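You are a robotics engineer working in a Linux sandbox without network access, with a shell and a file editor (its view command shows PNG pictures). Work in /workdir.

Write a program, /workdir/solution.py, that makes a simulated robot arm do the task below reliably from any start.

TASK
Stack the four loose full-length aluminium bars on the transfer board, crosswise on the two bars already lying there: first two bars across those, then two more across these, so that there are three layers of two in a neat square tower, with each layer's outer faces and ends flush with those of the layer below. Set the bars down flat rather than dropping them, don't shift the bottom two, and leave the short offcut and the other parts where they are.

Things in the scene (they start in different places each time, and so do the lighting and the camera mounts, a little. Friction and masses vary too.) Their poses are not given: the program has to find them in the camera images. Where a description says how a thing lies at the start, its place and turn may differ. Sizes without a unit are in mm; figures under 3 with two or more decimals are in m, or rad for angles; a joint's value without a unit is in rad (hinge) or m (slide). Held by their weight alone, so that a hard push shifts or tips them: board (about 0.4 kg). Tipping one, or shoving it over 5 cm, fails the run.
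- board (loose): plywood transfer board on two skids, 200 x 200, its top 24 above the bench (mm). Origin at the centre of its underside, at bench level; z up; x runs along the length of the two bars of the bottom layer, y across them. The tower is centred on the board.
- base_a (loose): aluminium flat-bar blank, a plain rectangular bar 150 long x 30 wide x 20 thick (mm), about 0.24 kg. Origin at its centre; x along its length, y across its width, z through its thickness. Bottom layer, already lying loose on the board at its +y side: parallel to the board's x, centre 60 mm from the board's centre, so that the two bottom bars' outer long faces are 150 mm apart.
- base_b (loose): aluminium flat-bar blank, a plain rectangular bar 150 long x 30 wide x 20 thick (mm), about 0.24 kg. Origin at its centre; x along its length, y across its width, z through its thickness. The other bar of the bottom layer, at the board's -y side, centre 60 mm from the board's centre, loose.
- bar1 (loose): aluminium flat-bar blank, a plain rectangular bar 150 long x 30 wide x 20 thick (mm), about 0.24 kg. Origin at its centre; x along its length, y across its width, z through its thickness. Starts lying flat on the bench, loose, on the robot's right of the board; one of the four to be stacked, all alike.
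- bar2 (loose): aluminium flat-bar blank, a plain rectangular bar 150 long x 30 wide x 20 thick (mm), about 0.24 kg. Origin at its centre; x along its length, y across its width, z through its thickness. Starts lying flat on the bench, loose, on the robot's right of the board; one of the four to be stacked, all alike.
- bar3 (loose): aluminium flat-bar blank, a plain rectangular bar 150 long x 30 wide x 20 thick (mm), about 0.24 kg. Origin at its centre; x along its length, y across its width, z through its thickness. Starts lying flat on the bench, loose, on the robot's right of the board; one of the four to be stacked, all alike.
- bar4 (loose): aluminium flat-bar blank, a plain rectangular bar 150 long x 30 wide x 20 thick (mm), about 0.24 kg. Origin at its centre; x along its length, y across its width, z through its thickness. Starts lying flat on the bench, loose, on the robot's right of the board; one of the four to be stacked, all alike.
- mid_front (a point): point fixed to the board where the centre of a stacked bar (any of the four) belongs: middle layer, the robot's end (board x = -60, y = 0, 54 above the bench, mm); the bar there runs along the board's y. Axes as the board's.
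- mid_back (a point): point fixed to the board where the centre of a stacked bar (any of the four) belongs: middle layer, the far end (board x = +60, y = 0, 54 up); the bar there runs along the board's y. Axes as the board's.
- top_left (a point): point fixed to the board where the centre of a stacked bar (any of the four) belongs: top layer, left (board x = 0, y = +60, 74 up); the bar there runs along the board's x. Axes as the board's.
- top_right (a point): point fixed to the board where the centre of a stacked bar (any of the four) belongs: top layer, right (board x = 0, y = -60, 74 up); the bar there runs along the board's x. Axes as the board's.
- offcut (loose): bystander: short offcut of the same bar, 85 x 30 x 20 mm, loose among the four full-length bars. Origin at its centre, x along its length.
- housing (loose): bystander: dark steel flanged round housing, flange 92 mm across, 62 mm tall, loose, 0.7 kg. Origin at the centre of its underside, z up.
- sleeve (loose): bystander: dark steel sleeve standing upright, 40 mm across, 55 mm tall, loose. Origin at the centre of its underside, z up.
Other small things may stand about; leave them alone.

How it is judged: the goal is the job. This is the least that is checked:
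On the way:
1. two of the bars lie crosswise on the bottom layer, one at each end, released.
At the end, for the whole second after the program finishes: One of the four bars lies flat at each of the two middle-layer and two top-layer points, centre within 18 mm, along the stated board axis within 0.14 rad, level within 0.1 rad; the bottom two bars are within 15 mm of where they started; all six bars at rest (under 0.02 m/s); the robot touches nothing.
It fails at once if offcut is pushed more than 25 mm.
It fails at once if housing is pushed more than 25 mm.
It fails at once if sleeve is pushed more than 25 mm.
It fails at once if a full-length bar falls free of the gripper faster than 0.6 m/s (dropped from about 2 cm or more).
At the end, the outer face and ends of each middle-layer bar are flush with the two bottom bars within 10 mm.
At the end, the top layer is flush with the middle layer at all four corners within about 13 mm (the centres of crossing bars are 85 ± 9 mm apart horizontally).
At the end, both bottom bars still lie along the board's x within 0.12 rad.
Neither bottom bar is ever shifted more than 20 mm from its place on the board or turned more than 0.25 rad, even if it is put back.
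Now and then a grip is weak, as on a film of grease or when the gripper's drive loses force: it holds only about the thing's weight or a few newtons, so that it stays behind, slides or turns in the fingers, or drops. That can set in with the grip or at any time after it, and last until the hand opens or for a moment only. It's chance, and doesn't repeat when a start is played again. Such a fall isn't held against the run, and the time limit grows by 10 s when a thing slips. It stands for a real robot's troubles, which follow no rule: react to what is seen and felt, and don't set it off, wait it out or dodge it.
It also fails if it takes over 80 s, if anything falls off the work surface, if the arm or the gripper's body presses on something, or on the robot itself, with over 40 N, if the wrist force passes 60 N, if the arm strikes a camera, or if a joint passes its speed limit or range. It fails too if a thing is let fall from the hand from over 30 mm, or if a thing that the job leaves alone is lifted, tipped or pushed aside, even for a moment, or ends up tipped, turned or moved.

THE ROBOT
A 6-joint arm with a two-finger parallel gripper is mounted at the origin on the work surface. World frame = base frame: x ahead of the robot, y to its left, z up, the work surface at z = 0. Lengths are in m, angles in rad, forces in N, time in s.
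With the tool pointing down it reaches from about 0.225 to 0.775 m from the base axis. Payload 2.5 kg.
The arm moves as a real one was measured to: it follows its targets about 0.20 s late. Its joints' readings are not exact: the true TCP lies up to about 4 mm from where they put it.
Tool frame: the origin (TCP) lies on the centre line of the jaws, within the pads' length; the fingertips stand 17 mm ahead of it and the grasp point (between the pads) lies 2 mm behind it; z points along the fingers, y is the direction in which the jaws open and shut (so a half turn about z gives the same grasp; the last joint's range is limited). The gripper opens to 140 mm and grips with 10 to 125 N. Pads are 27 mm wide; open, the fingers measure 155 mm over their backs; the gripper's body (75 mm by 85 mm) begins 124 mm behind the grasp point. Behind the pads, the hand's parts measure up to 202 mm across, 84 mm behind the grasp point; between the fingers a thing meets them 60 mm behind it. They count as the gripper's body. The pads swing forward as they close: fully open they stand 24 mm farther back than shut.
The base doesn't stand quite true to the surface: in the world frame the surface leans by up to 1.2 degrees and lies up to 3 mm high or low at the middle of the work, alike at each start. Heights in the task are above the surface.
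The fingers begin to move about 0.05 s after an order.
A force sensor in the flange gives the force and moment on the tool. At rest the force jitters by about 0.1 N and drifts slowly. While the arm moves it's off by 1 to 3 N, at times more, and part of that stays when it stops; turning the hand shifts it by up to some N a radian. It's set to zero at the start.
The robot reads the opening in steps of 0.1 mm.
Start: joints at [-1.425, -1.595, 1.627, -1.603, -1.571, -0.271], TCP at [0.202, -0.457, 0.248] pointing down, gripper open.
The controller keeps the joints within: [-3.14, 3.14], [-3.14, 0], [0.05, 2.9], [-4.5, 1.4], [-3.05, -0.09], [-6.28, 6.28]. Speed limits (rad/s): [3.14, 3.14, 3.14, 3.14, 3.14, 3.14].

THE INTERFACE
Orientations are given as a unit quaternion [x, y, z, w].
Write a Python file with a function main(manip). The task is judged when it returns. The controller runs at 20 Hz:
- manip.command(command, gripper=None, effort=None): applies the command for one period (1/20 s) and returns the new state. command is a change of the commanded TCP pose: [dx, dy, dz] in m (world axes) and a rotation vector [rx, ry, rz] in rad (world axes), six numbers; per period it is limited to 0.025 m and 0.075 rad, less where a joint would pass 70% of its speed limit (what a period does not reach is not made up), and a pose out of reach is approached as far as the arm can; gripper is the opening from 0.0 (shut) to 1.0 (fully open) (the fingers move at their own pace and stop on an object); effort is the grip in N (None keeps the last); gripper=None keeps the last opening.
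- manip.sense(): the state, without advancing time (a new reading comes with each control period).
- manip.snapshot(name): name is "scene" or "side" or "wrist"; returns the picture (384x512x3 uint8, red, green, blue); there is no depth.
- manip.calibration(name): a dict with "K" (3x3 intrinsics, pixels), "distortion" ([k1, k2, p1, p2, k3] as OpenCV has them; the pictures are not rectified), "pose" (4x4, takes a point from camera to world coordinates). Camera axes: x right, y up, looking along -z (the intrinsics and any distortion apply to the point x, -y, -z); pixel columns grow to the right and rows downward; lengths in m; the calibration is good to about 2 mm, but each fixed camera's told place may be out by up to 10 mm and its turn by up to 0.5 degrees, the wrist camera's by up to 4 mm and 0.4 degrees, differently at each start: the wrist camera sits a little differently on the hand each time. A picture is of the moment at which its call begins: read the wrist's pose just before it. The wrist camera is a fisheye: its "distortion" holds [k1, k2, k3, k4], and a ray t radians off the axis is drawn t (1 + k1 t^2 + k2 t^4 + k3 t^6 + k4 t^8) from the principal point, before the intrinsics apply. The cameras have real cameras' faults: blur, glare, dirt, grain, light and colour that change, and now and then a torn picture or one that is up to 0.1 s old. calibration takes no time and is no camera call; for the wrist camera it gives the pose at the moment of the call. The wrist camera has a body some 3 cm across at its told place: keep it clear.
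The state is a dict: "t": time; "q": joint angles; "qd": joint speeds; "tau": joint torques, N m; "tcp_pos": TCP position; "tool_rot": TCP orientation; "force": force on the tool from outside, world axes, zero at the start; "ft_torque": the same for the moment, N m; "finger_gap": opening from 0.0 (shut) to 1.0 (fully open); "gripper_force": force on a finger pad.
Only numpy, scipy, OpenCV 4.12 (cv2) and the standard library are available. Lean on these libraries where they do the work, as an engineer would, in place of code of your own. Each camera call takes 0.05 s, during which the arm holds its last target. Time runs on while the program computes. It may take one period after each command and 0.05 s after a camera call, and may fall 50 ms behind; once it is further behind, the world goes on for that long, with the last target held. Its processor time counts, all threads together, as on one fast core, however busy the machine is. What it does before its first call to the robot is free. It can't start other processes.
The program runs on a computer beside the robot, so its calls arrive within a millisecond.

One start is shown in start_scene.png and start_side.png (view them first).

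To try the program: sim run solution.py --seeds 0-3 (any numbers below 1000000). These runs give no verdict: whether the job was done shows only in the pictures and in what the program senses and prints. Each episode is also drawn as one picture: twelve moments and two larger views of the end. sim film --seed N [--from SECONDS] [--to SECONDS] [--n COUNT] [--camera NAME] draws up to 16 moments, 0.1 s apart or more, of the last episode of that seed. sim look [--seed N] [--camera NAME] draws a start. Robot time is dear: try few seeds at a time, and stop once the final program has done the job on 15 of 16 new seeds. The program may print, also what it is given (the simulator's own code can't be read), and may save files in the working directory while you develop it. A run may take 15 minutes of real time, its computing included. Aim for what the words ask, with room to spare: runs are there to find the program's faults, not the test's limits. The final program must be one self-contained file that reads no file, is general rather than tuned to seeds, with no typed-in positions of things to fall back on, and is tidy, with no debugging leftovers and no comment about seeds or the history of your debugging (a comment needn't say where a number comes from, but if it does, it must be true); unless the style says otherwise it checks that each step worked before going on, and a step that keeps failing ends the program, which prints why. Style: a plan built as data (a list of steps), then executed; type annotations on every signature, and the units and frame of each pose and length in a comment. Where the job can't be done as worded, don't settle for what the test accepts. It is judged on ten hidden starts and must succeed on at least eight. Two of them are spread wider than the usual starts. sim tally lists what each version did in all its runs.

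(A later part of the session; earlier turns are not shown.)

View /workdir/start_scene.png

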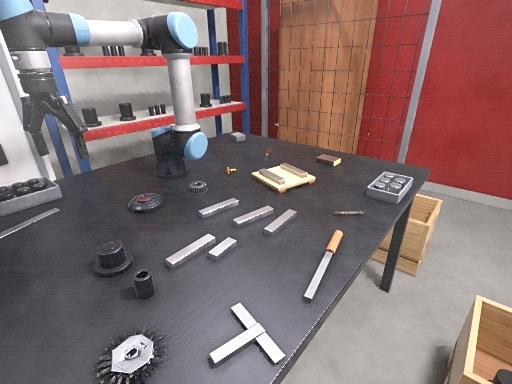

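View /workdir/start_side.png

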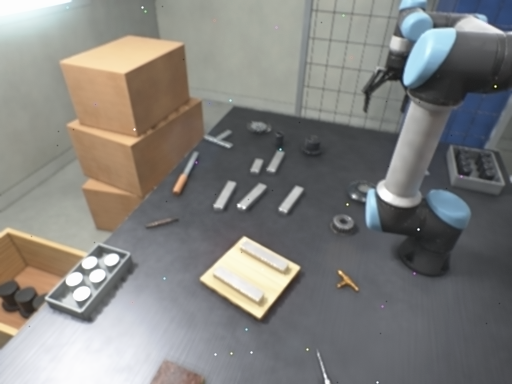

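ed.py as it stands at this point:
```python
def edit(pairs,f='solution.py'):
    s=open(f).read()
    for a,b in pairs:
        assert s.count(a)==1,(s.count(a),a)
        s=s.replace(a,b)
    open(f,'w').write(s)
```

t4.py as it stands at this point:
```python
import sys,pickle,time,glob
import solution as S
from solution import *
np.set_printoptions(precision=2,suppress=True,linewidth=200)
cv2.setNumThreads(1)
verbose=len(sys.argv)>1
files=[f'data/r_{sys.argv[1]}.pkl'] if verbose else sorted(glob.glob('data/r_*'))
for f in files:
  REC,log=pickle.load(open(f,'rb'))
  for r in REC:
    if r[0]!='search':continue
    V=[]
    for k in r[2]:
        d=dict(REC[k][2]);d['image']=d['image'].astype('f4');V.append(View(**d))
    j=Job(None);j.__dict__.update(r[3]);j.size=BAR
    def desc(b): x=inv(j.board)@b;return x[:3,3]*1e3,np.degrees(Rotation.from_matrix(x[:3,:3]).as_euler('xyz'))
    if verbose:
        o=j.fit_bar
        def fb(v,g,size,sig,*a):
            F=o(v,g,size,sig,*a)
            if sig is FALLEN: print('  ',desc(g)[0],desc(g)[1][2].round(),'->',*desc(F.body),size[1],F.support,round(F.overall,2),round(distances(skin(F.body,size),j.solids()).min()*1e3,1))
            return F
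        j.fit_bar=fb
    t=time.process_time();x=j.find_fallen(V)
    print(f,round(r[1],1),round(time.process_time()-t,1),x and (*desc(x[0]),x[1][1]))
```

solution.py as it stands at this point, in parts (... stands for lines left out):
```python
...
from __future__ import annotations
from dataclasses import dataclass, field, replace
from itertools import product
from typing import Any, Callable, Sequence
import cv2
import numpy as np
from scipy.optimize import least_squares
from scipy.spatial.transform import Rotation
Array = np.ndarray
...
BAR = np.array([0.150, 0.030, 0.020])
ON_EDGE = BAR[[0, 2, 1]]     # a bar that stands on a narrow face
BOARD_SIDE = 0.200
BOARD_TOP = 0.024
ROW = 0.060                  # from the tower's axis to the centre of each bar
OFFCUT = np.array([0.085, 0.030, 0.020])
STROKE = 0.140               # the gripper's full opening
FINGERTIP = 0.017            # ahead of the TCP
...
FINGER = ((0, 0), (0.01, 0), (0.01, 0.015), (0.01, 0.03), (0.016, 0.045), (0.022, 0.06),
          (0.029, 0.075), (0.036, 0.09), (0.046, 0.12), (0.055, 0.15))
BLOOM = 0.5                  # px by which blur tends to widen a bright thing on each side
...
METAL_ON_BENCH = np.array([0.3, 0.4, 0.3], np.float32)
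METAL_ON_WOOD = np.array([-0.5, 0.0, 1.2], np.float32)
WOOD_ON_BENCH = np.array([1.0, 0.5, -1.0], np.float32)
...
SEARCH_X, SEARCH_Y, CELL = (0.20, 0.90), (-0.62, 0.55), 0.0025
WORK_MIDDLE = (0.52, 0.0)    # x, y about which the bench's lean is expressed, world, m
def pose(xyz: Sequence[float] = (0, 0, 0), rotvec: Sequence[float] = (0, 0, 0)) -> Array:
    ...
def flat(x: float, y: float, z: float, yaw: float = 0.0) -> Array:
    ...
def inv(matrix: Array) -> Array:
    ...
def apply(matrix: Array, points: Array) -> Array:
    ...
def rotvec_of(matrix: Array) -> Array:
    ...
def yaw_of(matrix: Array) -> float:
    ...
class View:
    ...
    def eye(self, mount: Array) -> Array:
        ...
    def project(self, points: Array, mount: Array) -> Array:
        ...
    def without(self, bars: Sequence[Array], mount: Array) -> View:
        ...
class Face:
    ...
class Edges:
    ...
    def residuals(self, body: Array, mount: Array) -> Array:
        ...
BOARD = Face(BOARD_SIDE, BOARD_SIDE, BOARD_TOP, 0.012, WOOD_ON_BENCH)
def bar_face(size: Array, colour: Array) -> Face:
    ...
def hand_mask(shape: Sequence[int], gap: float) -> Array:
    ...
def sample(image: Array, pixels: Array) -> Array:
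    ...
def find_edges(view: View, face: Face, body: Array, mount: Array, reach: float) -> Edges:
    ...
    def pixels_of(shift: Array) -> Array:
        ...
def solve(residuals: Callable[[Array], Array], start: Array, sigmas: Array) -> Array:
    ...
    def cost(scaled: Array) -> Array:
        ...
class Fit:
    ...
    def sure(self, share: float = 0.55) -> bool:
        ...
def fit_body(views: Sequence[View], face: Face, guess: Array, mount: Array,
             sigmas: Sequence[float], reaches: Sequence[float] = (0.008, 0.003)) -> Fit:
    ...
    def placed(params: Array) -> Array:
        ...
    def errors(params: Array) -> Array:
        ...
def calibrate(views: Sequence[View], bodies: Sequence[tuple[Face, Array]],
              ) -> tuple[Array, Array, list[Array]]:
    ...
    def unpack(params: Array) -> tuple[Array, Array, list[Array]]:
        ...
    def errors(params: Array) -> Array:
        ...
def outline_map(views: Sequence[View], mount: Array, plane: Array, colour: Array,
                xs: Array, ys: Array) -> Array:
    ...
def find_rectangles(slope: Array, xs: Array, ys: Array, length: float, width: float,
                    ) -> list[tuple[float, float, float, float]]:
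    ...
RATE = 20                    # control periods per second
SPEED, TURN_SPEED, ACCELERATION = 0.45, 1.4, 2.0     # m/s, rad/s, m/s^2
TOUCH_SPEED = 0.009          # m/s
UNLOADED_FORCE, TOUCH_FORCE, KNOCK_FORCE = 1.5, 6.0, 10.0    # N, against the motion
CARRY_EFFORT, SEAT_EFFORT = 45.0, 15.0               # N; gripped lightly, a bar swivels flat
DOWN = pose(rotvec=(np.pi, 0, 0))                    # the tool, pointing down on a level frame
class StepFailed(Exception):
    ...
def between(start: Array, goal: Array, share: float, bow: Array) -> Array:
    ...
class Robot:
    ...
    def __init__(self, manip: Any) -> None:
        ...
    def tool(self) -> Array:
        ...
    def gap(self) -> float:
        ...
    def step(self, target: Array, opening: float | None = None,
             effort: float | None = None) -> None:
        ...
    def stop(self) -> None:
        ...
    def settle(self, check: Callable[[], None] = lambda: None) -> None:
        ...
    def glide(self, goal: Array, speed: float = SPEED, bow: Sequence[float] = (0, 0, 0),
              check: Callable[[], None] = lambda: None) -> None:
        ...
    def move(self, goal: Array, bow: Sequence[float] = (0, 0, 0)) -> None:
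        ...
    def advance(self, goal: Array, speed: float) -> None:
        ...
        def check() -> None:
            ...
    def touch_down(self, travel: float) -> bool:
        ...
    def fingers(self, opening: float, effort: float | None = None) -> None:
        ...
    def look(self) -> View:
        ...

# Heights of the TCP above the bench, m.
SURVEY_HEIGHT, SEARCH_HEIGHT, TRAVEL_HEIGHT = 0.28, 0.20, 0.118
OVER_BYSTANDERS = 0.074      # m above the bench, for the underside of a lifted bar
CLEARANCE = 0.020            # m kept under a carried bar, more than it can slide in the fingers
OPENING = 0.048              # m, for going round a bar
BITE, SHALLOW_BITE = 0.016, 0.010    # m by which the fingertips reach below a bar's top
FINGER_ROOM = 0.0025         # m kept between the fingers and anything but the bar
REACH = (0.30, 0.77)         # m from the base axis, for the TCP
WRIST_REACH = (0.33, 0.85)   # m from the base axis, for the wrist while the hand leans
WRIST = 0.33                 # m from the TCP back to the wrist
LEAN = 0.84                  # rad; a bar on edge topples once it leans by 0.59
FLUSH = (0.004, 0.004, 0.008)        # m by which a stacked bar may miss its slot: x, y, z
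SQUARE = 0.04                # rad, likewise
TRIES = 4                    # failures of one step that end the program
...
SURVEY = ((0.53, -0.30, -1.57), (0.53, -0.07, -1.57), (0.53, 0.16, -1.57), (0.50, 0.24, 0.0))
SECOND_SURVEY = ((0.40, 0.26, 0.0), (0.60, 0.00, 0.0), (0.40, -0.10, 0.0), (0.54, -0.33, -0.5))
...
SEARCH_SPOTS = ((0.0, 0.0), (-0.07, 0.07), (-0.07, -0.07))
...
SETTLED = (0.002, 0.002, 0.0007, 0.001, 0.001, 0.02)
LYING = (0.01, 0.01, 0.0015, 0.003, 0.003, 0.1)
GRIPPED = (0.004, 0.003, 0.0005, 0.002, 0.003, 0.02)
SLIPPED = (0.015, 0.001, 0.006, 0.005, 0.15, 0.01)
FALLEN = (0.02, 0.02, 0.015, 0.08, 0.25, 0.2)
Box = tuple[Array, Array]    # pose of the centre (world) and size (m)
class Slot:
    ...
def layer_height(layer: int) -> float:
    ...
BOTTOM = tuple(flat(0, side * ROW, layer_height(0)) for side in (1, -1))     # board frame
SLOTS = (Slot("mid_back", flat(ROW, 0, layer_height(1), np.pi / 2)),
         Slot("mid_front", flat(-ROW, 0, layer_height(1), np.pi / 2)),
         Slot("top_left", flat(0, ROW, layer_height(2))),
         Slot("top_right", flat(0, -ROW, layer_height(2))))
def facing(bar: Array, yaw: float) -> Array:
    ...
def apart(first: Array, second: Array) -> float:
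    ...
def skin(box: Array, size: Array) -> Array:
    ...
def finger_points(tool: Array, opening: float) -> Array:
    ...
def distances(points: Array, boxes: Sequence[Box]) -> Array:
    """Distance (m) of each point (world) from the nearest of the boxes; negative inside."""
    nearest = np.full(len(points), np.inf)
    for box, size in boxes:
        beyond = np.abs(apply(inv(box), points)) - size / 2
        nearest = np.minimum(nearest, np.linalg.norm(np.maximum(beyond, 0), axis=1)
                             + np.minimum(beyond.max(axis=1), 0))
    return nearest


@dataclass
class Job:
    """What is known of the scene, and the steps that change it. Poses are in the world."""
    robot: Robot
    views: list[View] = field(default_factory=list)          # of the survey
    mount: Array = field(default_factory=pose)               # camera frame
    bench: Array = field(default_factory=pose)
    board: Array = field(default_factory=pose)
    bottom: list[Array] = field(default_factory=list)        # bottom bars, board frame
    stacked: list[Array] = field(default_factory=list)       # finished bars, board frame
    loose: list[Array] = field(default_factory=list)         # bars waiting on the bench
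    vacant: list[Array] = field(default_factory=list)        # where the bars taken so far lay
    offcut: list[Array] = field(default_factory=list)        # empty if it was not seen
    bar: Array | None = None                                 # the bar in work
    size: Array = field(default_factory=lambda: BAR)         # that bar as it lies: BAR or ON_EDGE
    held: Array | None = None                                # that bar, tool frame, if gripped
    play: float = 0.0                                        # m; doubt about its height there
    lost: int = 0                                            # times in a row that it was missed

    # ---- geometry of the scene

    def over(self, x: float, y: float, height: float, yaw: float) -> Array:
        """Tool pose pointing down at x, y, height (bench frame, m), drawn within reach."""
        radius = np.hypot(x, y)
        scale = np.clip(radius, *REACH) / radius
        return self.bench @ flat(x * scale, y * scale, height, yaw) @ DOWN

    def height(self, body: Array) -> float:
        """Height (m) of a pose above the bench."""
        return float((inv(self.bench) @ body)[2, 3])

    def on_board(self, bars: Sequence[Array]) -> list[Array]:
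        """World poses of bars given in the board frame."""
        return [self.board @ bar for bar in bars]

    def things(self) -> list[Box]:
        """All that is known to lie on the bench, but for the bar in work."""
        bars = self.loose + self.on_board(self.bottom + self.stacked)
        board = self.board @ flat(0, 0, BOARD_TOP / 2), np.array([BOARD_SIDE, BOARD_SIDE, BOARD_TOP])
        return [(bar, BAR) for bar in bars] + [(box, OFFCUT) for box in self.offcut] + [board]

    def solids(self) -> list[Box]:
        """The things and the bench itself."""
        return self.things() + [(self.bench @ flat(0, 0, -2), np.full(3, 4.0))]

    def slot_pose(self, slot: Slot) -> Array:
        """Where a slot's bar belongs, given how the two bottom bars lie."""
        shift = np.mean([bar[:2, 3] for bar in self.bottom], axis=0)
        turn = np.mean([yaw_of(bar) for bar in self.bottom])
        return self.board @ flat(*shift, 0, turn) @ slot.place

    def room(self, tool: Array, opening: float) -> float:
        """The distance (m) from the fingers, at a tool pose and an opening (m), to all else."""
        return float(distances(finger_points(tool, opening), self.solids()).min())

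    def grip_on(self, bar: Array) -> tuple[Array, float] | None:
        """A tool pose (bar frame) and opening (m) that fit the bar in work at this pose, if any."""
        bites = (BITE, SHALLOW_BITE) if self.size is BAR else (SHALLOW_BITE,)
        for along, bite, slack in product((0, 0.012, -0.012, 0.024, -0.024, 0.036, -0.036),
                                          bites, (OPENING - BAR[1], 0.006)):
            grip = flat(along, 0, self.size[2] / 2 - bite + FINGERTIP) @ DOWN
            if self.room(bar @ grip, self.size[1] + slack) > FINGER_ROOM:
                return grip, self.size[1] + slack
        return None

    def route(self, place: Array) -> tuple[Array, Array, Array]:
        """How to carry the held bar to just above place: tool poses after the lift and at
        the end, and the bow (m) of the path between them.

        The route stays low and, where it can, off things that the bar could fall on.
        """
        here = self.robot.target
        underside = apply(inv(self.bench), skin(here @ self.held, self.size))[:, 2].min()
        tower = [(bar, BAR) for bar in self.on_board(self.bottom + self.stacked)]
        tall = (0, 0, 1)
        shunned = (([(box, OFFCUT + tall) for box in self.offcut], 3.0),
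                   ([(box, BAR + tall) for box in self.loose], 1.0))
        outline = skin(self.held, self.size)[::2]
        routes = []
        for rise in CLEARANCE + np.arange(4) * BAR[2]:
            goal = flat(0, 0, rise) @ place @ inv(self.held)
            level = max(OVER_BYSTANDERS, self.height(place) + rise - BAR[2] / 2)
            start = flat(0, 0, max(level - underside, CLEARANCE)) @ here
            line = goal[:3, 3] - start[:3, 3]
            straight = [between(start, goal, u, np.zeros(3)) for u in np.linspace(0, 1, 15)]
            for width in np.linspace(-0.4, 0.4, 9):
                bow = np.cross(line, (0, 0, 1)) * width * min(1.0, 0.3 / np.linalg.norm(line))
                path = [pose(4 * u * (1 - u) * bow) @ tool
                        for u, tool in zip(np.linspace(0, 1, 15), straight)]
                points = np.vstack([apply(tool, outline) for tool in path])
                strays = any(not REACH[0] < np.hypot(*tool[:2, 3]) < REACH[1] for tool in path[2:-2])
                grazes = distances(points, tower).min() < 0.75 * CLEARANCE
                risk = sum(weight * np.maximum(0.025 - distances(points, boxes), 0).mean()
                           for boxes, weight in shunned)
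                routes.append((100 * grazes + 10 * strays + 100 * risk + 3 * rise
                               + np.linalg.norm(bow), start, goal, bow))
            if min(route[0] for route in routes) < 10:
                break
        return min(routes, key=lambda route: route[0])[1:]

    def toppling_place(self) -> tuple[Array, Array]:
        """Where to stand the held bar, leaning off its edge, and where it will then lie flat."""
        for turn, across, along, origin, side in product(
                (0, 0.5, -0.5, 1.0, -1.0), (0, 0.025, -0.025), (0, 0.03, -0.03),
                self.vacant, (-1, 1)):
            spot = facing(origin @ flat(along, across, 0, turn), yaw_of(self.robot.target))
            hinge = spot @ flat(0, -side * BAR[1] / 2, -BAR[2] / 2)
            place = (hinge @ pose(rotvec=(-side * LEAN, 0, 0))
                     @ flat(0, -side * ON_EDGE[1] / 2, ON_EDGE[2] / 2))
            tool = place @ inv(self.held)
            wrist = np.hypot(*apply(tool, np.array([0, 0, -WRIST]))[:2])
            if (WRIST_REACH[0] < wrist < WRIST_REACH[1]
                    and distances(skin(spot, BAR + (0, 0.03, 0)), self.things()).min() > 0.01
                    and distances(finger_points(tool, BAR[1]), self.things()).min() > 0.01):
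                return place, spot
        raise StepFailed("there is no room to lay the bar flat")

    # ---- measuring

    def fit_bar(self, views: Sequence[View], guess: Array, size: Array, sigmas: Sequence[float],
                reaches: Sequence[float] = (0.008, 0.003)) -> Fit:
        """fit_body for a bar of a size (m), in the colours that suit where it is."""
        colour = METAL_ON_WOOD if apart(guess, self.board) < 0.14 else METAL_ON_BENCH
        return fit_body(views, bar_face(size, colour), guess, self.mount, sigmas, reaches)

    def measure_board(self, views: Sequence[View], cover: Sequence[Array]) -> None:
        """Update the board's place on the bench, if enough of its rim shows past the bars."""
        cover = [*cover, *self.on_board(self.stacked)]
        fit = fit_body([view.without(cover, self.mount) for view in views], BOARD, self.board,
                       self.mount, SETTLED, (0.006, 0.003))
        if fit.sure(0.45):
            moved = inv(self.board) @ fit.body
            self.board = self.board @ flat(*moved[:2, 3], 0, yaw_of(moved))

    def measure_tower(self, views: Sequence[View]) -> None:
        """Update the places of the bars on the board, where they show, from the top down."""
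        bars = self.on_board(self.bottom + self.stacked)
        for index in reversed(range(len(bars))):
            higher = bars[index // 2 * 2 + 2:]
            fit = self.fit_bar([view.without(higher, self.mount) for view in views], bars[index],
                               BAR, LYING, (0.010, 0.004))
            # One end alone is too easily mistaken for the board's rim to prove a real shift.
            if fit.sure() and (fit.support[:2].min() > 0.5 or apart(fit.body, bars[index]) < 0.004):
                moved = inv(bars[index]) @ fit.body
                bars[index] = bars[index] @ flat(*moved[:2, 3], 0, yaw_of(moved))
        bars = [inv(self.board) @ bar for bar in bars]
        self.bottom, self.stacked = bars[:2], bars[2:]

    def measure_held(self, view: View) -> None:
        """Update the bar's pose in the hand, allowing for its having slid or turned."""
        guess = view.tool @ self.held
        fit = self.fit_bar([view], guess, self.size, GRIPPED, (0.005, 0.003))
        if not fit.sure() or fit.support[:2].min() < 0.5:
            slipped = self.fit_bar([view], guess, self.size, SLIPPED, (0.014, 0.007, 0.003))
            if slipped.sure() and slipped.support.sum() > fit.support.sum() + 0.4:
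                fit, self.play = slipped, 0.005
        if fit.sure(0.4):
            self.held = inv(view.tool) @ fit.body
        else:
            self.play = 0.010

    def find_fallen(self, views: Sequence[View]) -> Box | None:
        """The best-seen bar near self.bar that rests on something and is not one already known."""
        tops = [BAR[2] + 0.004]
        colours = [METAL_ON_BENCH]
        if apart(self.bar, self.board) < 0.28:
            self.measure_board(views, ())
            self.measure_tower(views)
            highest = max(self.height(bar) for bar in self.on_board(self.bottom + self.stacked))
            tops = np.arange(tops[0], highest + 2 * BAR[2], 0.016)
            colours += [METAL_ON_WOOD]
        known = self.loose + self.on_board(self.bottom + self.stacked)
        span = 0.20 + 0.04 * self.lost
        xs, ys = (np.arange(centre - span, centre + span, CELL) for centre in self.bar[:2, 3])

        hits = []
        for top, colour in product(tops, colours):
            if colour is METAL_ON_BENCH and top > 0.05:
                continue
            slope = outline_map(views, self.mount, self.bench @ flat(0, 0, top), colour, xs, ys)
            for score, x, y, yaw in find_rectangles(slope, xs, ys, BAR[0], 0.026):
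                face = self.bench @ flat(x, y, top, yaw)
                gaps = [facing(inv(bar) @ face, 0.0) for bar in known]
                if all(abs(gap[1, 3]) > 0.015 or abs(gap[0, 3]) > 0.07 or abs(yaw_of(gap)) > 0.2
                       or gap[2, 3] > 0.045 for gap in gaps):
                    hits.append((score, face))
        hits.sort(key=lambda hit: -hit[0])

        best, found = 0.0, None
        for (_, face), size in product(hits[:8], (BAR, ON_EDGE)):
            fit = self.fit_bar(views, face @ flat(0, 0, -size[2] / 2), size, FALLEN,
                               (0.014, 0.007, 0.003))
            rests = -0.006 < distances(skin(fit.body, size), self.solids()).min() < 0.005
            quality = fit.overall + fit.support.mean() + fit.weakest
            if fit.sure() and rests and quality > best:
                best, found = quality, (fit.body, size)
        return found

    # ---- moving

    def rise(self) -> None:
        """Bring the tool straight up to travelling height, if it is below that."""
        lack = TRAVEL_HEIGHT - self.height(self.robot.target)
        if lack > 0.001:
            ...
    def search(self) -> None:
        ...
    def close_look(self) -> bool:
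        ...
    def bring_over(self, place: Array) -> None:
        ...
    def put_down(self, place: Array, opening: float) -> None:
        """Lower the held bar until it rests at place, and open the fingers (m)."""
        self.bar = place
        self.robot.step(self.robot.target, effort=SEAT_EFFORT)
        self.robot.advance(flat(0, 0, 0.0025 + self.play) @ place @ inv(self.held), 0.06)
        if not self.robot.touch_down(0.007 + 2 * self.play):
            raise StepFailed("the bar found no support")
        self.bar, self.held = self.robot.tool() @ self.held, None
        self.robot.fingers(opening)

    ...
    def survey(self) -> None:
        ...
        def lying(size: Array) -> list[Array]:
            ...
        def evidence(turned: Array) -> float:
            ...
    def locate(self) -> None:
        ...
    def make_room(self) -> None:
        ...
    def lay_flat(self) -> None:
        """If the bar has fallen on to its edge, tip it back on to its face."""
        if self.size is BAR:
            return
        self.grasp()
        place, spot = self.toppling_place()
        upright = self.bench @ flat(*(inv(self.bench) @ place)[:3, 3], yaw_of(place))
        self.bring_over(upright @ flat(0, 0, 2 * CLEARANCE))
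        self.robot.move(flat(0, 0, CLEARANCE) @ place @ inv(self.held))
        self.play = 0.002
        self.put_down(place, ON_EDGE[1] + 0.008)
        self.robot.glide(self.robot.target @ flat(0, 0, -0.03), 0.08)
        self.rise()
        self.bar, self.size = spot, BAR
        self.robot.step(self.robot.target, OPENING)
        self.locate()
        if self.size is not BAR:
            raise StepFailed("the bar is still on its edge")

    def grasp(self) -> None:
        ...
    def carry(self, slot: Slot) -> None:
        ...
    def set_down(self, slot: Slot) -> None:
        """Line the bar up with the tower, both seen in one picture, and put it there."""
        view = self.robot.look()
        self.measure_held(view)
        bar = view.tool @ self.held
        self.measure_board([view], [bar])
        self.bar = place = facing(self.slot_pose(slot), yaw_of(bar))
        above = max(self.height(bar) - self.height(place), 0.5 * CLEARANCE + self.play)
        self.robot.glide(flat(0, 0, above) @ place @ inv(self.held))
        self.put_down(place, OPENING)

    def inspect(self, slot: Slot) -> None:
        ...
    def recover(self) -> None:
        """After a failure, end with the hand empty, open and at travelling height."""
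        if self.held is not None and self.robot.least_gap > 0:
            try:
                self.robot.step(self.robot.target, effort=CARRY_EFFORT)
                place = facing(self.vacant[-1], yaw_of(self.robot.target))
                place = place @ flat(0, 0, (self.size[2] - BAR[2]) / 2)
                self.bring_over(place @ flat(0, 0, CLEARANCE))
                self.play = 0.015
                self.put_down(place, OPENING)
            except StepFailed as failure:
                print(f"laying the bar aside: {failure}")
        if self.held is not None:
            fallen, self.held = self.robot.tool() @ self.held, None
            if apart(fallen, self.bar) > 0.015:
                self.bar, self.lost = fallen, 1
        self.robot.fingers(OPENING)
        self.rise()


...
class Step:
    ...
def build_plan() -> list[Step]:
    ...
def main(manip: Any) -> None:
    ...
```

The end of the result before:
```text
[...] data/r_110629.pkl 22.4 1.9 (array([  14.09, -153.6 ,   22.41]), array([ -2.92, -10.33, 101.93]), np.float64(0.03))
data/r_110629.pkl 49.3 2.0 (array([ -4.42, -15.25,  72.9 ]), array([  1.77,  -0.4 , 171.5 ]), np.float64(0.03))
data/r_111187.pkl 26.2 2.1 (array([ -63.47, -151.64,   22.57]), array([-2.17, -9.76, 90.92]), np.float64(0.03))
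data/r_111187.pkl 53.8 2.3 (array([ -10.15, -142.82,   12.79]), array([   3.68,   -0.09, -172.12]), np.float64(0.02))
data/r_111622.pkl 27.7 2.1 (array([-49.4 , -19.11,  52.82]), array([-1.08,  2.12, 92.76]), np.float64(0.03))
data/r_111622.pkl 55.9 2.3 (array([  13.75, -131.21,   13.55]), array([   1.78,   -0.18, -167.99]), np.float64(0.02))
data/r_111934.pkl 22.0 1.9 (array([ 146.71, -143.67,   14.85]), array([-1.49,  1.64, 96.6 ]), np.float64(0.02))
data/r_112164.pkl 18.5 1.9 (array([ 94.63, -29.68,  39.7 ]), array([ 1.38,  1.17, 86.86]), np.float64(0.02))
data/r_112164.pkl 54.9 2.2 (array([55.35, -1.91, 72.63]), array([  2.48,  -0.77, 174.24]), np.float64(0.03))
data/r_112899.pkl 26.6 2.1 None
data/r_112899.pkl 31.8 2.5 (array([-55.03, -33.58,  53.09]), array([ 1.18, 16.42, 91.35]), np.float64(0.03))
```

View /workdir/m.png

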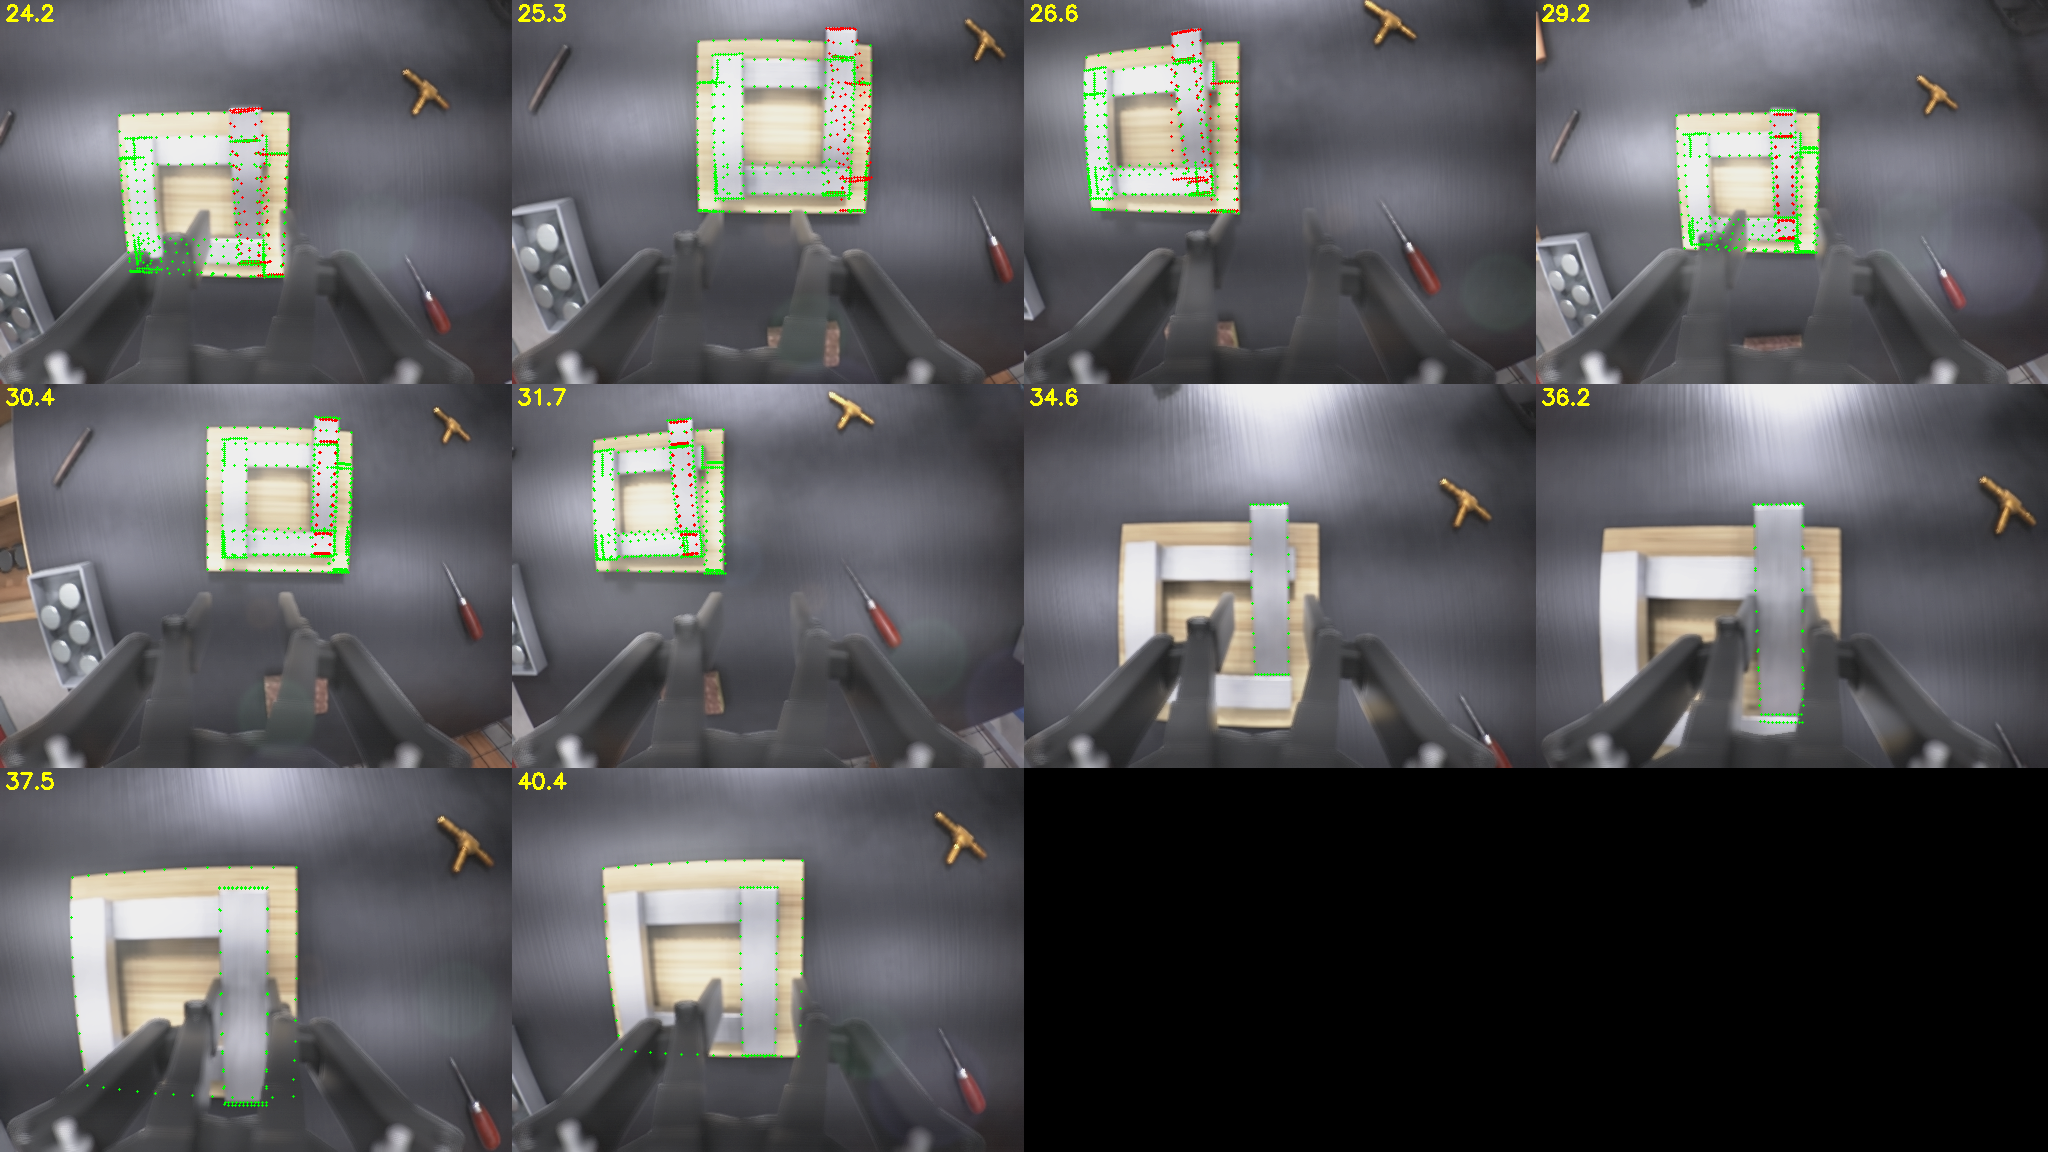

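```bash
cd /workdir; python3 - <<'E'
from ed import edit
s=open('solution.py').read()
a=s.index('    def find_fallen(');b=s.index('    # ---- moving')
open('solution.py','w').write(s[:a]+'''    def candidates(self, views: Sequence[View], near_tower: bool) -> list[Array]:
        """Level poses of bar-like faces round self.bar that are not known things, best first."""
        layers = [(BOARD_TOP, METAL_ON_BENCH)]
        if near_tower:
            highest = max(self.height(bar) for bar in self.on_board(self.bottom + self.stacked))
            layers += [(0.04, METAL_ON_BENCH)]
            layers += [(top, METAL_ON_WOOD) for top in np.arange(0.04, highest + 0.04, 0.016)]
        span = 0.20 + 0.04 * self.lost
        xs, ys = (np.arange(centre - span, centre + span, CELL) for centre in self.bar[:2, 3])
        hits = []
        for top, colour in layers:
            slope = outline_map(views, self.mount, self.bench @ flat(0, 0, top), colour, xs, ys)
            hits += [(score, self.bench @ flat(x, y, top, yaw))
                     for score, x, y, yaw in find_rectangles(slope, xs, ys, BAR[0], 0.026)]
        known = self.loose + self.on_board(self.bottom + self.stacked)
        faces: list[Array] = []
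        for _, face in sorted(hits, key=lambda hit: -hit[0]):
            buried = distances(face[None, :3, 3], self.things())[0] < 0.004
            if not (buried or any(in_line(face, bar, 0.07, 0.045) for bar in known)
                    or any(in_line(face, other, 0.012, 0.02) for other in faces)):
                faces.append(face)
        return faces

    def find_fallen(self, views: Sequence[View]) -> Box | None:
        """The best-seen bar near self.bar that rests on something and is not one already known."""
        near_tower = apart(self.bar, self.board) < 0.28
        if near_tower:
            self.measure_board(views, ())
            self.measure_tower(views)
        faces = self.candidates(views, near_tower)[:6]
        best, found = 0.0, None
        for pitch in (0.0, 0.25, -0.25):
            for face, size in product(faces, (BAR, ON_EDGE)):
                guess = face @ pose((0, 0, -size[2] / 2), (0, pitch, 0))
                fit = self.fit_bar(views, guess, size, FALLEN, (0.014, 0.007, 0.003))
                rests = -0.005 < distances(skin(fit.body, size), self.solids()).min() < 0.005
                quality = (fit.overall + fit.support.mean() + fit.weakest) / 3
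                if fit.sure() and rests and quality > best:
                    best, found = quality, (fit.body, size)
            if best > 0.7:
                break
        return found

'''+s[b:])
edit([
('''def skin(''','''def in_line(first: Array, second: Array, along: float, above: float) -> bool:
    """Whether two bar poses in one frame share a line, within along (m) and above (m)."""
    gap = facing(inv(second) @ first, 0.0)
    return bool(np.all(np.abs(gap[:3, 3]) < (along, 0.015, above)) and abs(yaw_of(gap)) < 0.2)


def skin('''),
('''        self.robot.advance(flat(0, 0, 0.0025 + self.play) @ place @ inv(self.held), 0.06)
        if not self.robot.touch_down(0.007 + 2 * self.play):''','''        doubt = HEIGHT_DOUBT + self.play
        self.robot.advance(flat(0, 0, doubt) @ place @ inv(self.held), 0.06)
        if not self.robot.touch_down(2 * doubt):'''),
("FINGER_ROOM = ","HEIGHT_DOUBT = 0.0055        # m above its expected seat from which a bar is lowered by touch\nFINGER_ROOM = "),
("        self.play = 0.002\n","        self.play = 0.0\n"),
("0.5 * CLEARANCE + self.play)","2 * HEIGHT_DOUBT + self.play)"),
("self.play = 0.010","self.play = 0.007"),("fit, self.play = slipped, 0.005","fit, self.play = slipped, 0.004"),("self.play = 0.015","self.play = 0.010"),
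])
E
OMP_NUM_THREADS=1 python3 t4.py
```

```text
data/r_109662.pkl 26.7 1.9 (array([  15.93, -152.05,   22.67]), array([ -0.64, -11.  ,  98.63]), np.float64(0.03))
data/r_109662.pkl 55.7 2.3 (array([  25.93, -135.13,   13.67]), array([  -1.82,    0.29, -172.95]), np.float64(0.02))
data/r_110629.pkl 22.4 1.8 (array([  14.09, -153.6 ,   22.41]), array([ -2.92, -10.33, 101.93]), np.float64(0.03))
data/r_110629.pkl 49.3 1.8 (array([ -4.42, -15.25,  72.9 ]), array([  1.77,  -0.4 , 171.5 ]), np.float64(0.03))
data/r_111187.pkl 26.2 2.1 (array([ -63.47, -151.64,   22.57]), array([-2.17, -9.76, 90.92]), np.float64(0.03))
data/r_111187.pkl 53.8 2.5 (array([ -10.15, -142.82,   12.79]), array([   3.68,   -0.09, -172.12]), np.float64(0.02))
data/r_111622.pkl 27.7 1.8 (array([-49.4 , -19.11,  52.82]), array([-1.08,  2.12, 92.76]), np.float64(0.03))
data/r_111622.pkl 55.9 1.9 (array([  13.75, -131.21,   13.55]), array([   1.78,   -0.18, -167.99]), np.float64(0.02))
data/r_111934.pkl 22.0 1.5 (array([ 146.71, -143.67,   14.85]), array([-1.49,  1.64, 96.6 ]), np.float64(0.02))
data/r_112164.pkl 18.5 1.2 (array([ 94.63, -29.68,  39.7 ]), array([ 1.38,  1.17, 86.86]), np.float64(0.02))
data/r_112164.pkl 54.9 2.0 (array([55.35, -1.91, 72.63]), array([  2.48,  -0.77, 174.24]), np.float64(0.03))
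data/r_112899.pkl 26.6 3.4 None
data/r_112899.pkl 31.8 3.5 (array([-55.03, -33.58,  53.09]), array([ 1.18, 16.42, 91.35]), np.float64(0.03))
```

```bash
cd /workdir; OMP_NUM_THREADS=1 python3 t4.py 112899 | head -38 | cut -c1-170
```

```text
   [-8.63 50.7  78.  ] 177.0 -> [-3.63 48.57 78.03] [  -2.87  -15.37 -175.77] 0.03 [1.   1.   0.   0.79] 0.86 -7.8
   [-8.63 50.7  73.  ] 177.0 -> [-5.03 53.4  73.54] [  -1.82  -15.54 -175.71] 0.02 [1.   1.   0.   0.79] 0.86 -7.5
   [-91.54  18.55  30.  ] 89.0 -> [-83.12  22.38  13.47] [-4.66 -1.62 89.9 ] 0.03 [0.5  0.38 1.   0.1 ] 0.65 -11.9
   [-91.54  18.55  25.  ] 89.0 -> [-87.77  21.28  12.23] [-1.44 -3.12 88.98] 0.02 [0.5  0.62 1.   0.4 ] 0.68 -11.8
   [-59.31   0.57  30.  ] 89.0 -> [-56.87   0.24  44.19] [ 3.24 11.54 92.81] 0.03 [1.   0.   0.68 0.76] 0.68 -7.7
   [-59.31   0.57  25.  ] 89.0 -> [-56.28  -3.91  46.05] [ 0.07 15.91 92.36] 0.02 [1.   0.   0.55 0.5 ] 0.63 -11.1
   [-61.52 -27.23  78.  ] 93.0 -> [-59.   -27.73  80.1 ] [  0.87 -11.46  94.16] 0.03 [0.5  1.   0.09 0.42] 0.43 16.1
   [-61.52 -27.23  73.  ] 93.0 -> [-61.34 -25.14  74.25] [ 1.24 -4.34 97.46] 0.02 [0.62 0.67 0.18 0.5 ] 0.44 11.3
   [-54.5  -12.01  62.  ] 89.0 -> [-56.9    0.21  44.44] [ 3.31 11.57 92.85] 0.03 [1.   0.   0.67 0.76] 0.67 -7.9
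   [-54.5  -12.01  57.  ] 89.0 -> [-56.1   -4.05  45.56] [-0.39 15.43 91.58] 0.02 [1.   0.   0.55 0.53] 0.64 -11.2
   [-13.87 -54.17  78.  ] 177.0 -> [ -2.62 -49.79  86.04] [ -7.31 -16.53 177.63] 0.03 [1.   0.42 0.46 0.12] 0.44 -8.7
   [-13.87 -54.17  73.  ] 177.0 -> [ -1.73 -58.4   56.73] [  0.14  -4.4  179.93] 0.02 [0.   1.   0.5  0.78] 0.64 -7.9
   [-8.63 50.7  78.  ] 177.0 -> [-3.64 48.53 77.92] [  -2.38  -15.24 -175.87] 0.03 [1.   1.   0.   0.79] 0.86 -7.9
   [-8.63 50.7  73.  ] 177.0 -> [-5.04 53.31 73.31] [  -1.12  -15.34 -175.82] 0.02 [1.   1.   0.   0.79] 0.86 -7.4
   [-91.54  18.55  30.  ] 89.0 -> [-87.42  28.92   9.32] [-0.34  2.01 90.92] 0.03 [1.   0.62 1.   0.43] 0.71 -12.0
   [-91.54  18.55  25.  ] 89.0 -> [-88.02  21.8   11.6 ] [-0.77 -2.58 89.11] 0.02 [0.5 0.5 1.  0.4] 0.66 -11.8
   [-59.31   0.57  30.  ] 89.0 -> [-56.91   0.3   44.15] [ 3.44 11.67 92.83] 0.03 [1.   0.   0.67 0.76] 0.67 -7.5
   [-59.31   0.57  25.  ] 89.0 -> [-56.14  -3.86  45.2 ] [-0.17 15.72 91.59] 0.02 [1.   0.   0.55 0.5 ] 0.63 -10.5
   [-61.52 -27.23  78.  ] 93.0 -> [-58.78 -27.86  80.64] [  0.04 -11.63  94.03] 0.03 [0.5  1.   0.09 0.42] 0.43 16.8
   [-61.52 -27.23  73.  ] 93.0 -> [-60.63 -25.62  73.07] [ 1.36 -5.1  97.69] 0.02 [0.38 0.67 0.18 0.5 ] 0.45 9.5
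   [-54.5  -12.01  62.  ] 89.0 -> [-56.93   0.25  44.48] [ 3.45 11.69 92.85] 0.03 [1.   0.   0.61 0.76] 0.65 -7.8
   [-54.5  -12.01  57.  ] 89.0 -> [-56.09  -4.03  45.57] [-0.32 15.49 91.55] 0.02 [1.   0.   0.55 0.53] 0.64 -11.1
   [-13.87 -54.17  78.  ] 177.0 -> [ -0.63 -54.43  58.12] [  0.86  -1.8  179.78] 0.03 [0.38 1.   0.59 0.  ] 0.55 -8.1
   [-13.87 -54.17  73.  ] 177.0 -> [ -1.79 -58.4   56.56] [  0.37  -4.21 179.99] 0.02 [0.   1.   0.5  0.78] 0.64 -8.0
   [-8.63 50.7  78.  ] 177.0 -> [-3.61 48.6  78.  ] [  -3.35  -15.43 -175.76] 0.03 [1.   1.   0.   0.79] 0.86 -7.7
   [-8.63 50.7  73.  ] 177.0 -> [-5.02 53.53 73.66] [  -2.53  -15.68 -175.65] 0.02 [1.   1.   0.   0.79] 0.86 -7.7
   [-91.54  18.55  30.  ] 89.0 -> [-83.17  22.45  13.4 ] [-4.77 -1.57 89.93] 0.03 [0.5  0.38 1.   0.1 ] 0.65 -12.0
   [-91.54  18.55  25.  ] 89.0 -> [-87.76  21.21  12.26] [-1.3  -3.33 88.92] 0.02 [0.5  0.62 1.   0.4 ] 0.68 -11.8
   [-59.31   0.57  30.  ] 89.0 -> [-56.85   0.18  44.11] [ 3.05 11.39 92.82] 0.03 [1.   0.   0.59 0.76] 0.64 -7.8
   [-59.31   0.57  25.  ] 89.0 -> [-58.13  -0.7   43.08] [  1.12 -20.76  84.07] 0.02 [0.   0.5  0.38 0.15] 0.3 -11.5
   [-61.52 -27.23  78.  ] 93.0 -> [-57.66 -29.    85.36] [  0.81 -14.3   93.54] 0.03 [1.   1.   0.18 0.32] 0.46 19.1
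   [-61.52 -27.23  73.  ] 93.0 -> [-60.56 -25.75  74.46] [-0.17 -6.02 97.76] 0.02 [0.5  0.67 0.18 0.5 ] 0.42 10.3
   [-54.5  -12.01  62.  ] 89.0 -> [-56.88   0.16  44.3 ] [ 2.93 11.32 92.84] 0.03 [1.   0.   0.59 0.76] 0.64 -8.0
   [-54.5  -12.01  57.  ] 89.0 -> [-56.15  -4.26  45.59] [-0.44 15.18 91.8 ] 0.02 [1.   0.   0.59 0.53] 0.66 -11.6
   [-13.87 -54.17  78.  ] 177.0 -> [ -2.53 -49.49  86.29] [ -6.23 -16.94 177.69] 0.03 [1.   0.5  0.46 0.12] 0.46 -8.8
   [-13.87 -54.17  73.  ] 177.0 -> [ -1.63 -58.32  56.22] [ -0.07  -4.01 179.64] 0.02 [0.   1.   0.59 0.67] 0.66 -7.9
data/r_112899.pkl 26.6 3.6 None
   [-10.09  53.64  78.  ] 177.0 -> [-3.7  51.16 85.27] [  -2.2   -16.86 -175.87] 0.03 [1.   1.   0.06 0.69] 0.55 -8.8
Exception ignored on flushing sys.stdout:
BrokenPipeError: [Errno 32] Broken pipe
```

```bash
cd /workdir; python3 - <<'E'
from ed import edit
s=open('solution.py').read()
a=s.index('        faces = self.candidates(views, near_tower)[:6]');b=s.index('    # ---- moving')
open('solution.py','w').write(s[:a]+'''
        def refine(guess: Array, size: Array) -> tuple[Fit, Array]:
            return self.fit_bar(views, guess, size, FALLEN, (0.014, 0.007, 0.003)), size

        def quality(fit: Fit, size: Array) -> float:
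            rests = abs(distances(skin(fit.body, size), self.solids()).min()) < 0.005
            whole = fit.weakest > 0.2 or fit.support[2:].min() > 0.5
            return (fit.overall + fit.support.mean() + fit.weakest) / 3 * (rests and whole
                                                                           and fit.sure())

        fits = [refine(face @ flat(0, 0, -size[2] / 2), size)
                for face in self.candidates(views, near_tower)[:6] for size in (BAR, ON_EDGE)]
        if not any(quality(*fit) > 0.7 for fit in fits):
            # An end may have snapped to another bar's edge: try again farther along the line.
            lines = sorted(fits, key=lambda fit: -fit[0].support[2:].min())[:3]
            fits += [refine(fit.body @ flat(along, 0, 0), size)
                     for fit, size in lines for along in (-0.04, -0.025, 0.025, 0.04)]
        fits = [fit for fit in fits if quality(*fit) > 0]
        if not fits:
            return None
        fit, size = max(fits, key=lambda fit: quality(*fit))
        return fit.body, size

'''+s[b:])
edit([('''            return (fit.overall + fit.support.mean() + fit.weakest) / 3 * (rests and whole
                                                                           and fit.sure())
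''','''            if not (rests and whole and fit.sure()):
                return 0.0
            return (fit.overall + fit.support.mean() + fit.weakest) / 3
''')])
E
OMP_NUM_THREADS=1 python3 t4.py
(cat solution.py devhook.py; echo "DROPS.update({'top_right':0.15})") > dev.py; sim run dev.py --seeds 4 | cut -c1-250 ;  (cat solution.py devhook.py; echo "DROPS.update({'top_right':0.13})") > dev.py;  sim run dev.py --seeds 17-19 | cut -c1-250
```

```text
data/r_109662.pkl 26.7 2.8 (array([  15.93, -152.05,   22.67]), array([ -0.64, -11.  ,  98.63]), np.float64(0.03))
data/r_109662.pkl 55.7 3.1 (array([  25.93, -135.13,   13.67]), array([  -1.82,    0.29, -172.95]), np.float64(0.02))
data/r_110629.pkl 22.4 2.1 (array([  14.09, -153.6 ,   22.41]), array([ -2.92, -10.33, 101.93]), np.float64(0.03))
data/r_110629.pkl 49.3 1.6 (array([ -4.42, -15.25,  72.9 ]), array([  1.77,  -0.4 , 171.5 ]), np.float64(0.03))
data/r_111187.pkl 26.2 2.2 (array([ -63.47, -151.64,   22.57]), array([-2.17, -9.76, 90.92]), np.float64(0.03))
data/r_111187.pkl 53.8 2.0 (array([ -10.15, -142.82,   12.79]), array([   3.68,   -0.09, -172.12]), np.float64(0.02))
data/r_111622.pkl 27.7 1.7 (array([-49.4 , -19.11,  52.82]), array([-1.08,  2.12, 92.76]), np.float64(0.03))
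data/r_111622.pkl 55.9 1.8 (array([  13.75, -131.21,   13.55]), array([   1.78,   -0.18, -167.99]), np.float64(0.02))
data/r_111934.pkl 22.0 1.6 (array([ 146.71, -143.67,   14.85]), array([-1.49,  1.64, 96.6 ]), np.float64(0.02))
data/r_112164.pkl 18.5 1.2 (array([ 94.63, -29.68,  39.7 ]), array([ 1.38,  1.17, 86.86]), np.float64(0.02))
data/r_112164.pkl 54.9 1.7 (array([55.35, -1.91, 72.63]), array([  2.48,  -0.77, 174.24]), np.float64(0.03))
data/r_112899.pkl 26.6 2.2 (array([-55.53, -33.43,  51.15]), array([ 5.4 , 15.6 , 91.47]), np.float64(0.03))
data/r_112899.pkl 31.8 2.5 (array([-55.03, -33.58,  53.09]), array([ 1.18, 16.42, 91.35]), np.float64(0.03))
seed 4: ran (72.87 s, 2.02 s of it while the program computed)
  peaks (forces smoothed over 0.04 s; joint_speed as a share of its limit): {'wrist_N': 11.17, 'joint_speed': 0.51}
  printed:
       contact -1.0 play 0
    mid_back seen in place: -0.2 mm along, -0.4 mm across, -1.5 mm up, +0.004 rad
       contact -0.6 play 0
    mid_front seen in place: +0.4 mm along, -0.4 mm across, +0.4 mm up, +0.004 rad
    31.9 s, carry the bar to top_left: the bar slipped out of the fingers
       contact -1.5 play 0
    top_left seen in place: +0.3 mm along, +0.0 mm across, -0.9 mm up, +0.003 rad
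    INJECT 48.6083 [533.63 116.24 104.5 ]
    48.9 s, carry the bar to top_right: the bar slipped out of the fingers
    FOUND [  38.37 -122.26    8.58] [   0.39   -0.38 -179.47] [150.  30.  20.] tower [array([ 0.6, 59.8, -0.7]), array([  1.3, -59.7,  -0.1]), array([61.8, -0.5, 89.9]), array([-57.2,   1.1,  89.3]), array([ 2.2, 60.7, -0.2])]
    63.2 s, carry the bar to top_right: the bar slipped out of the fingers
       contact -0.8 play 7
    top_right seen in place: +0.2 mm along, -0.6 mm across, -0.1 mm up, -0.010 rad
    The tower is finished at 71.5 s.
    id 111934
seed 4 drawn, picture: /workdir/pics/film_34_4.png
1 run
seed 17: ran (67.19 s, 3.04 s of it while the program computed)
  peaks (forces smoothed over 0.04 s; joint_speed as a share of its limit): {'wrist_N': 13.34, 'joint_speed': 0.41}
  printed:
       contact +1.5 play 0
    mid_back seen in place: +0.0 mm along, -0.0 mm across, +1.0 mm up, +0.000 rad
       contact +1.5 play 0
    mid_front seen in place: -0.1 mm along, +0.3 mm across, +1.3 mm up, +0.009 rad
       contact -5.0 play 0
    top_left seen in place: -0.6 mm along, +0.1 mm across, -2.0 mm up, +0.002 rad
    40.5 s, carry the bar to top_right: the bar slipped out of the fingers
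    INJECT 45.1917 [499.97 -97.32 112.95]
    45.4 s, carry the bar to top_right: the bar slipped out of the fingers
    FOUND [  11.34 -126.63    8.2 ] [  1.61  -0.42 176.14] [150.  30.  20.] tower [array([-1.4, 59.6, -0.3]), array([  1.1, -62.4,   0.3]), array([59.6, -0.9, 90. ]), array([-60.9,  -1.2,  90.7]), array([-0.4, 58.9, -0.4])]
       contact -0.1 play 0
    top_right seen in place: +0.4 mm along, +0.1 mm across, +0.5 mm up, +0.002 rad
    The tower is finished at 65.8 s.
    id 111856
seed 18: ran (71.52 s, 2.92 s of it while the program computed)
  peaks (forces smoothed over 0.04 s; joint_speed as a share of its limit): {'wrist_N': 9.88, 'joint_speed': 0.67}
  printed:
       contact -0.1 play 0
    mid_back seen in place: -0.2 mm along, -0.6 mm across, -1.4 mm up, -0.002 rad
       contact -0.5 play 0
    mid_front seen in place: -0.3 mm along, -0.8 mm across, -1.6 mm up, +0.003 rad
       contact -0.2 play 0
    top_left seen in place: +0.4 mm along, +0.5 mm across, +0.2 mm up, +0.004 rad
    INJECT 43.6417 [538.   108.15 107.64]
    43.9 s, carry the bar to top_right: the bar slipped out of the fingers
    FOUND [  15.12 -139.24   13.59] [  -0.62   -0.12 -173.25] [150.  20.  30.] tower [array([ 2.3, 60.6,  0.4]), array([  0.1, -61.5,   0.5]), array([62.6, -0.1, 90.4]), array([-56.8,  -0.4,  90.9]), array([ 1.7, 59.8,  0.3])]
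       contact -2.1 play 0
    62.2 s, carry the bar to top_right: the bar slipped out of the fingers
       contact +0.1 play 0
    top_right seen in place: +0.6 mm along, -0.2 mm across, +0.7 mm up, +0.001 rad
    The tower is finished at 70.1 s.
    id 111622
seed 19: ran (59.33 s, 2.98 s of it while the program computed)
  peaks (forces smoothed over 0.04 s; joint_speed as a share of its limit): {'wrist_N': 9.18, 'joint_speed': 0.61}
  printed:
    13.1 s, carry the bar to mid_back: the bar slipped out of the fingers
       contact +1.2 play 0
    mid_back seen in place: +0.2 mm along, +0.0 mm across, +2.4 mm up, +0.010 rad
       contact +1.5 play 0
    mid_front seen in place: +0.2 mm along, +0.0 mm across, +3.9 mm up, +0.005 rad
       contact +2.2 play 0
    top_left seen in place: +0.1 mm along, +0.1 mm across, +1.4 mm up, +0.004 rad
    INJECT 44.5 [557.76   5.46 105.5 ]
    44.8 s, carry the bar to top_right: the bar slipped out of the fingers
    FOUND [  16.22 -186.77    8.86] [ 0.98  0.18 25.97] [150.  30.  20.] tower [array([-0.8, 60.6,  0. ]), array([ -0.6, -58.8,  -0.5]), array([60. , -0.3, 90.4]), array([-59.4,   1.8,  90.1]), array([ 0.2, 61.1,  0.3])]
       contact -6.9 play 0
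    top_right seen in place: -0.8 mm along, -0.4 mm across, -3.2 mm up, +0.007 rad
    The tower is finished at 58.0 s.
    id 113147
seed 17 drawn, picture: /workdir/pics/film_37_17.png
seed 18 drawn, picture: /workdir/pics/film_37_18.png
seed 19 drawn, picture: /workdir/pics/film_37_19.png
3 run
```

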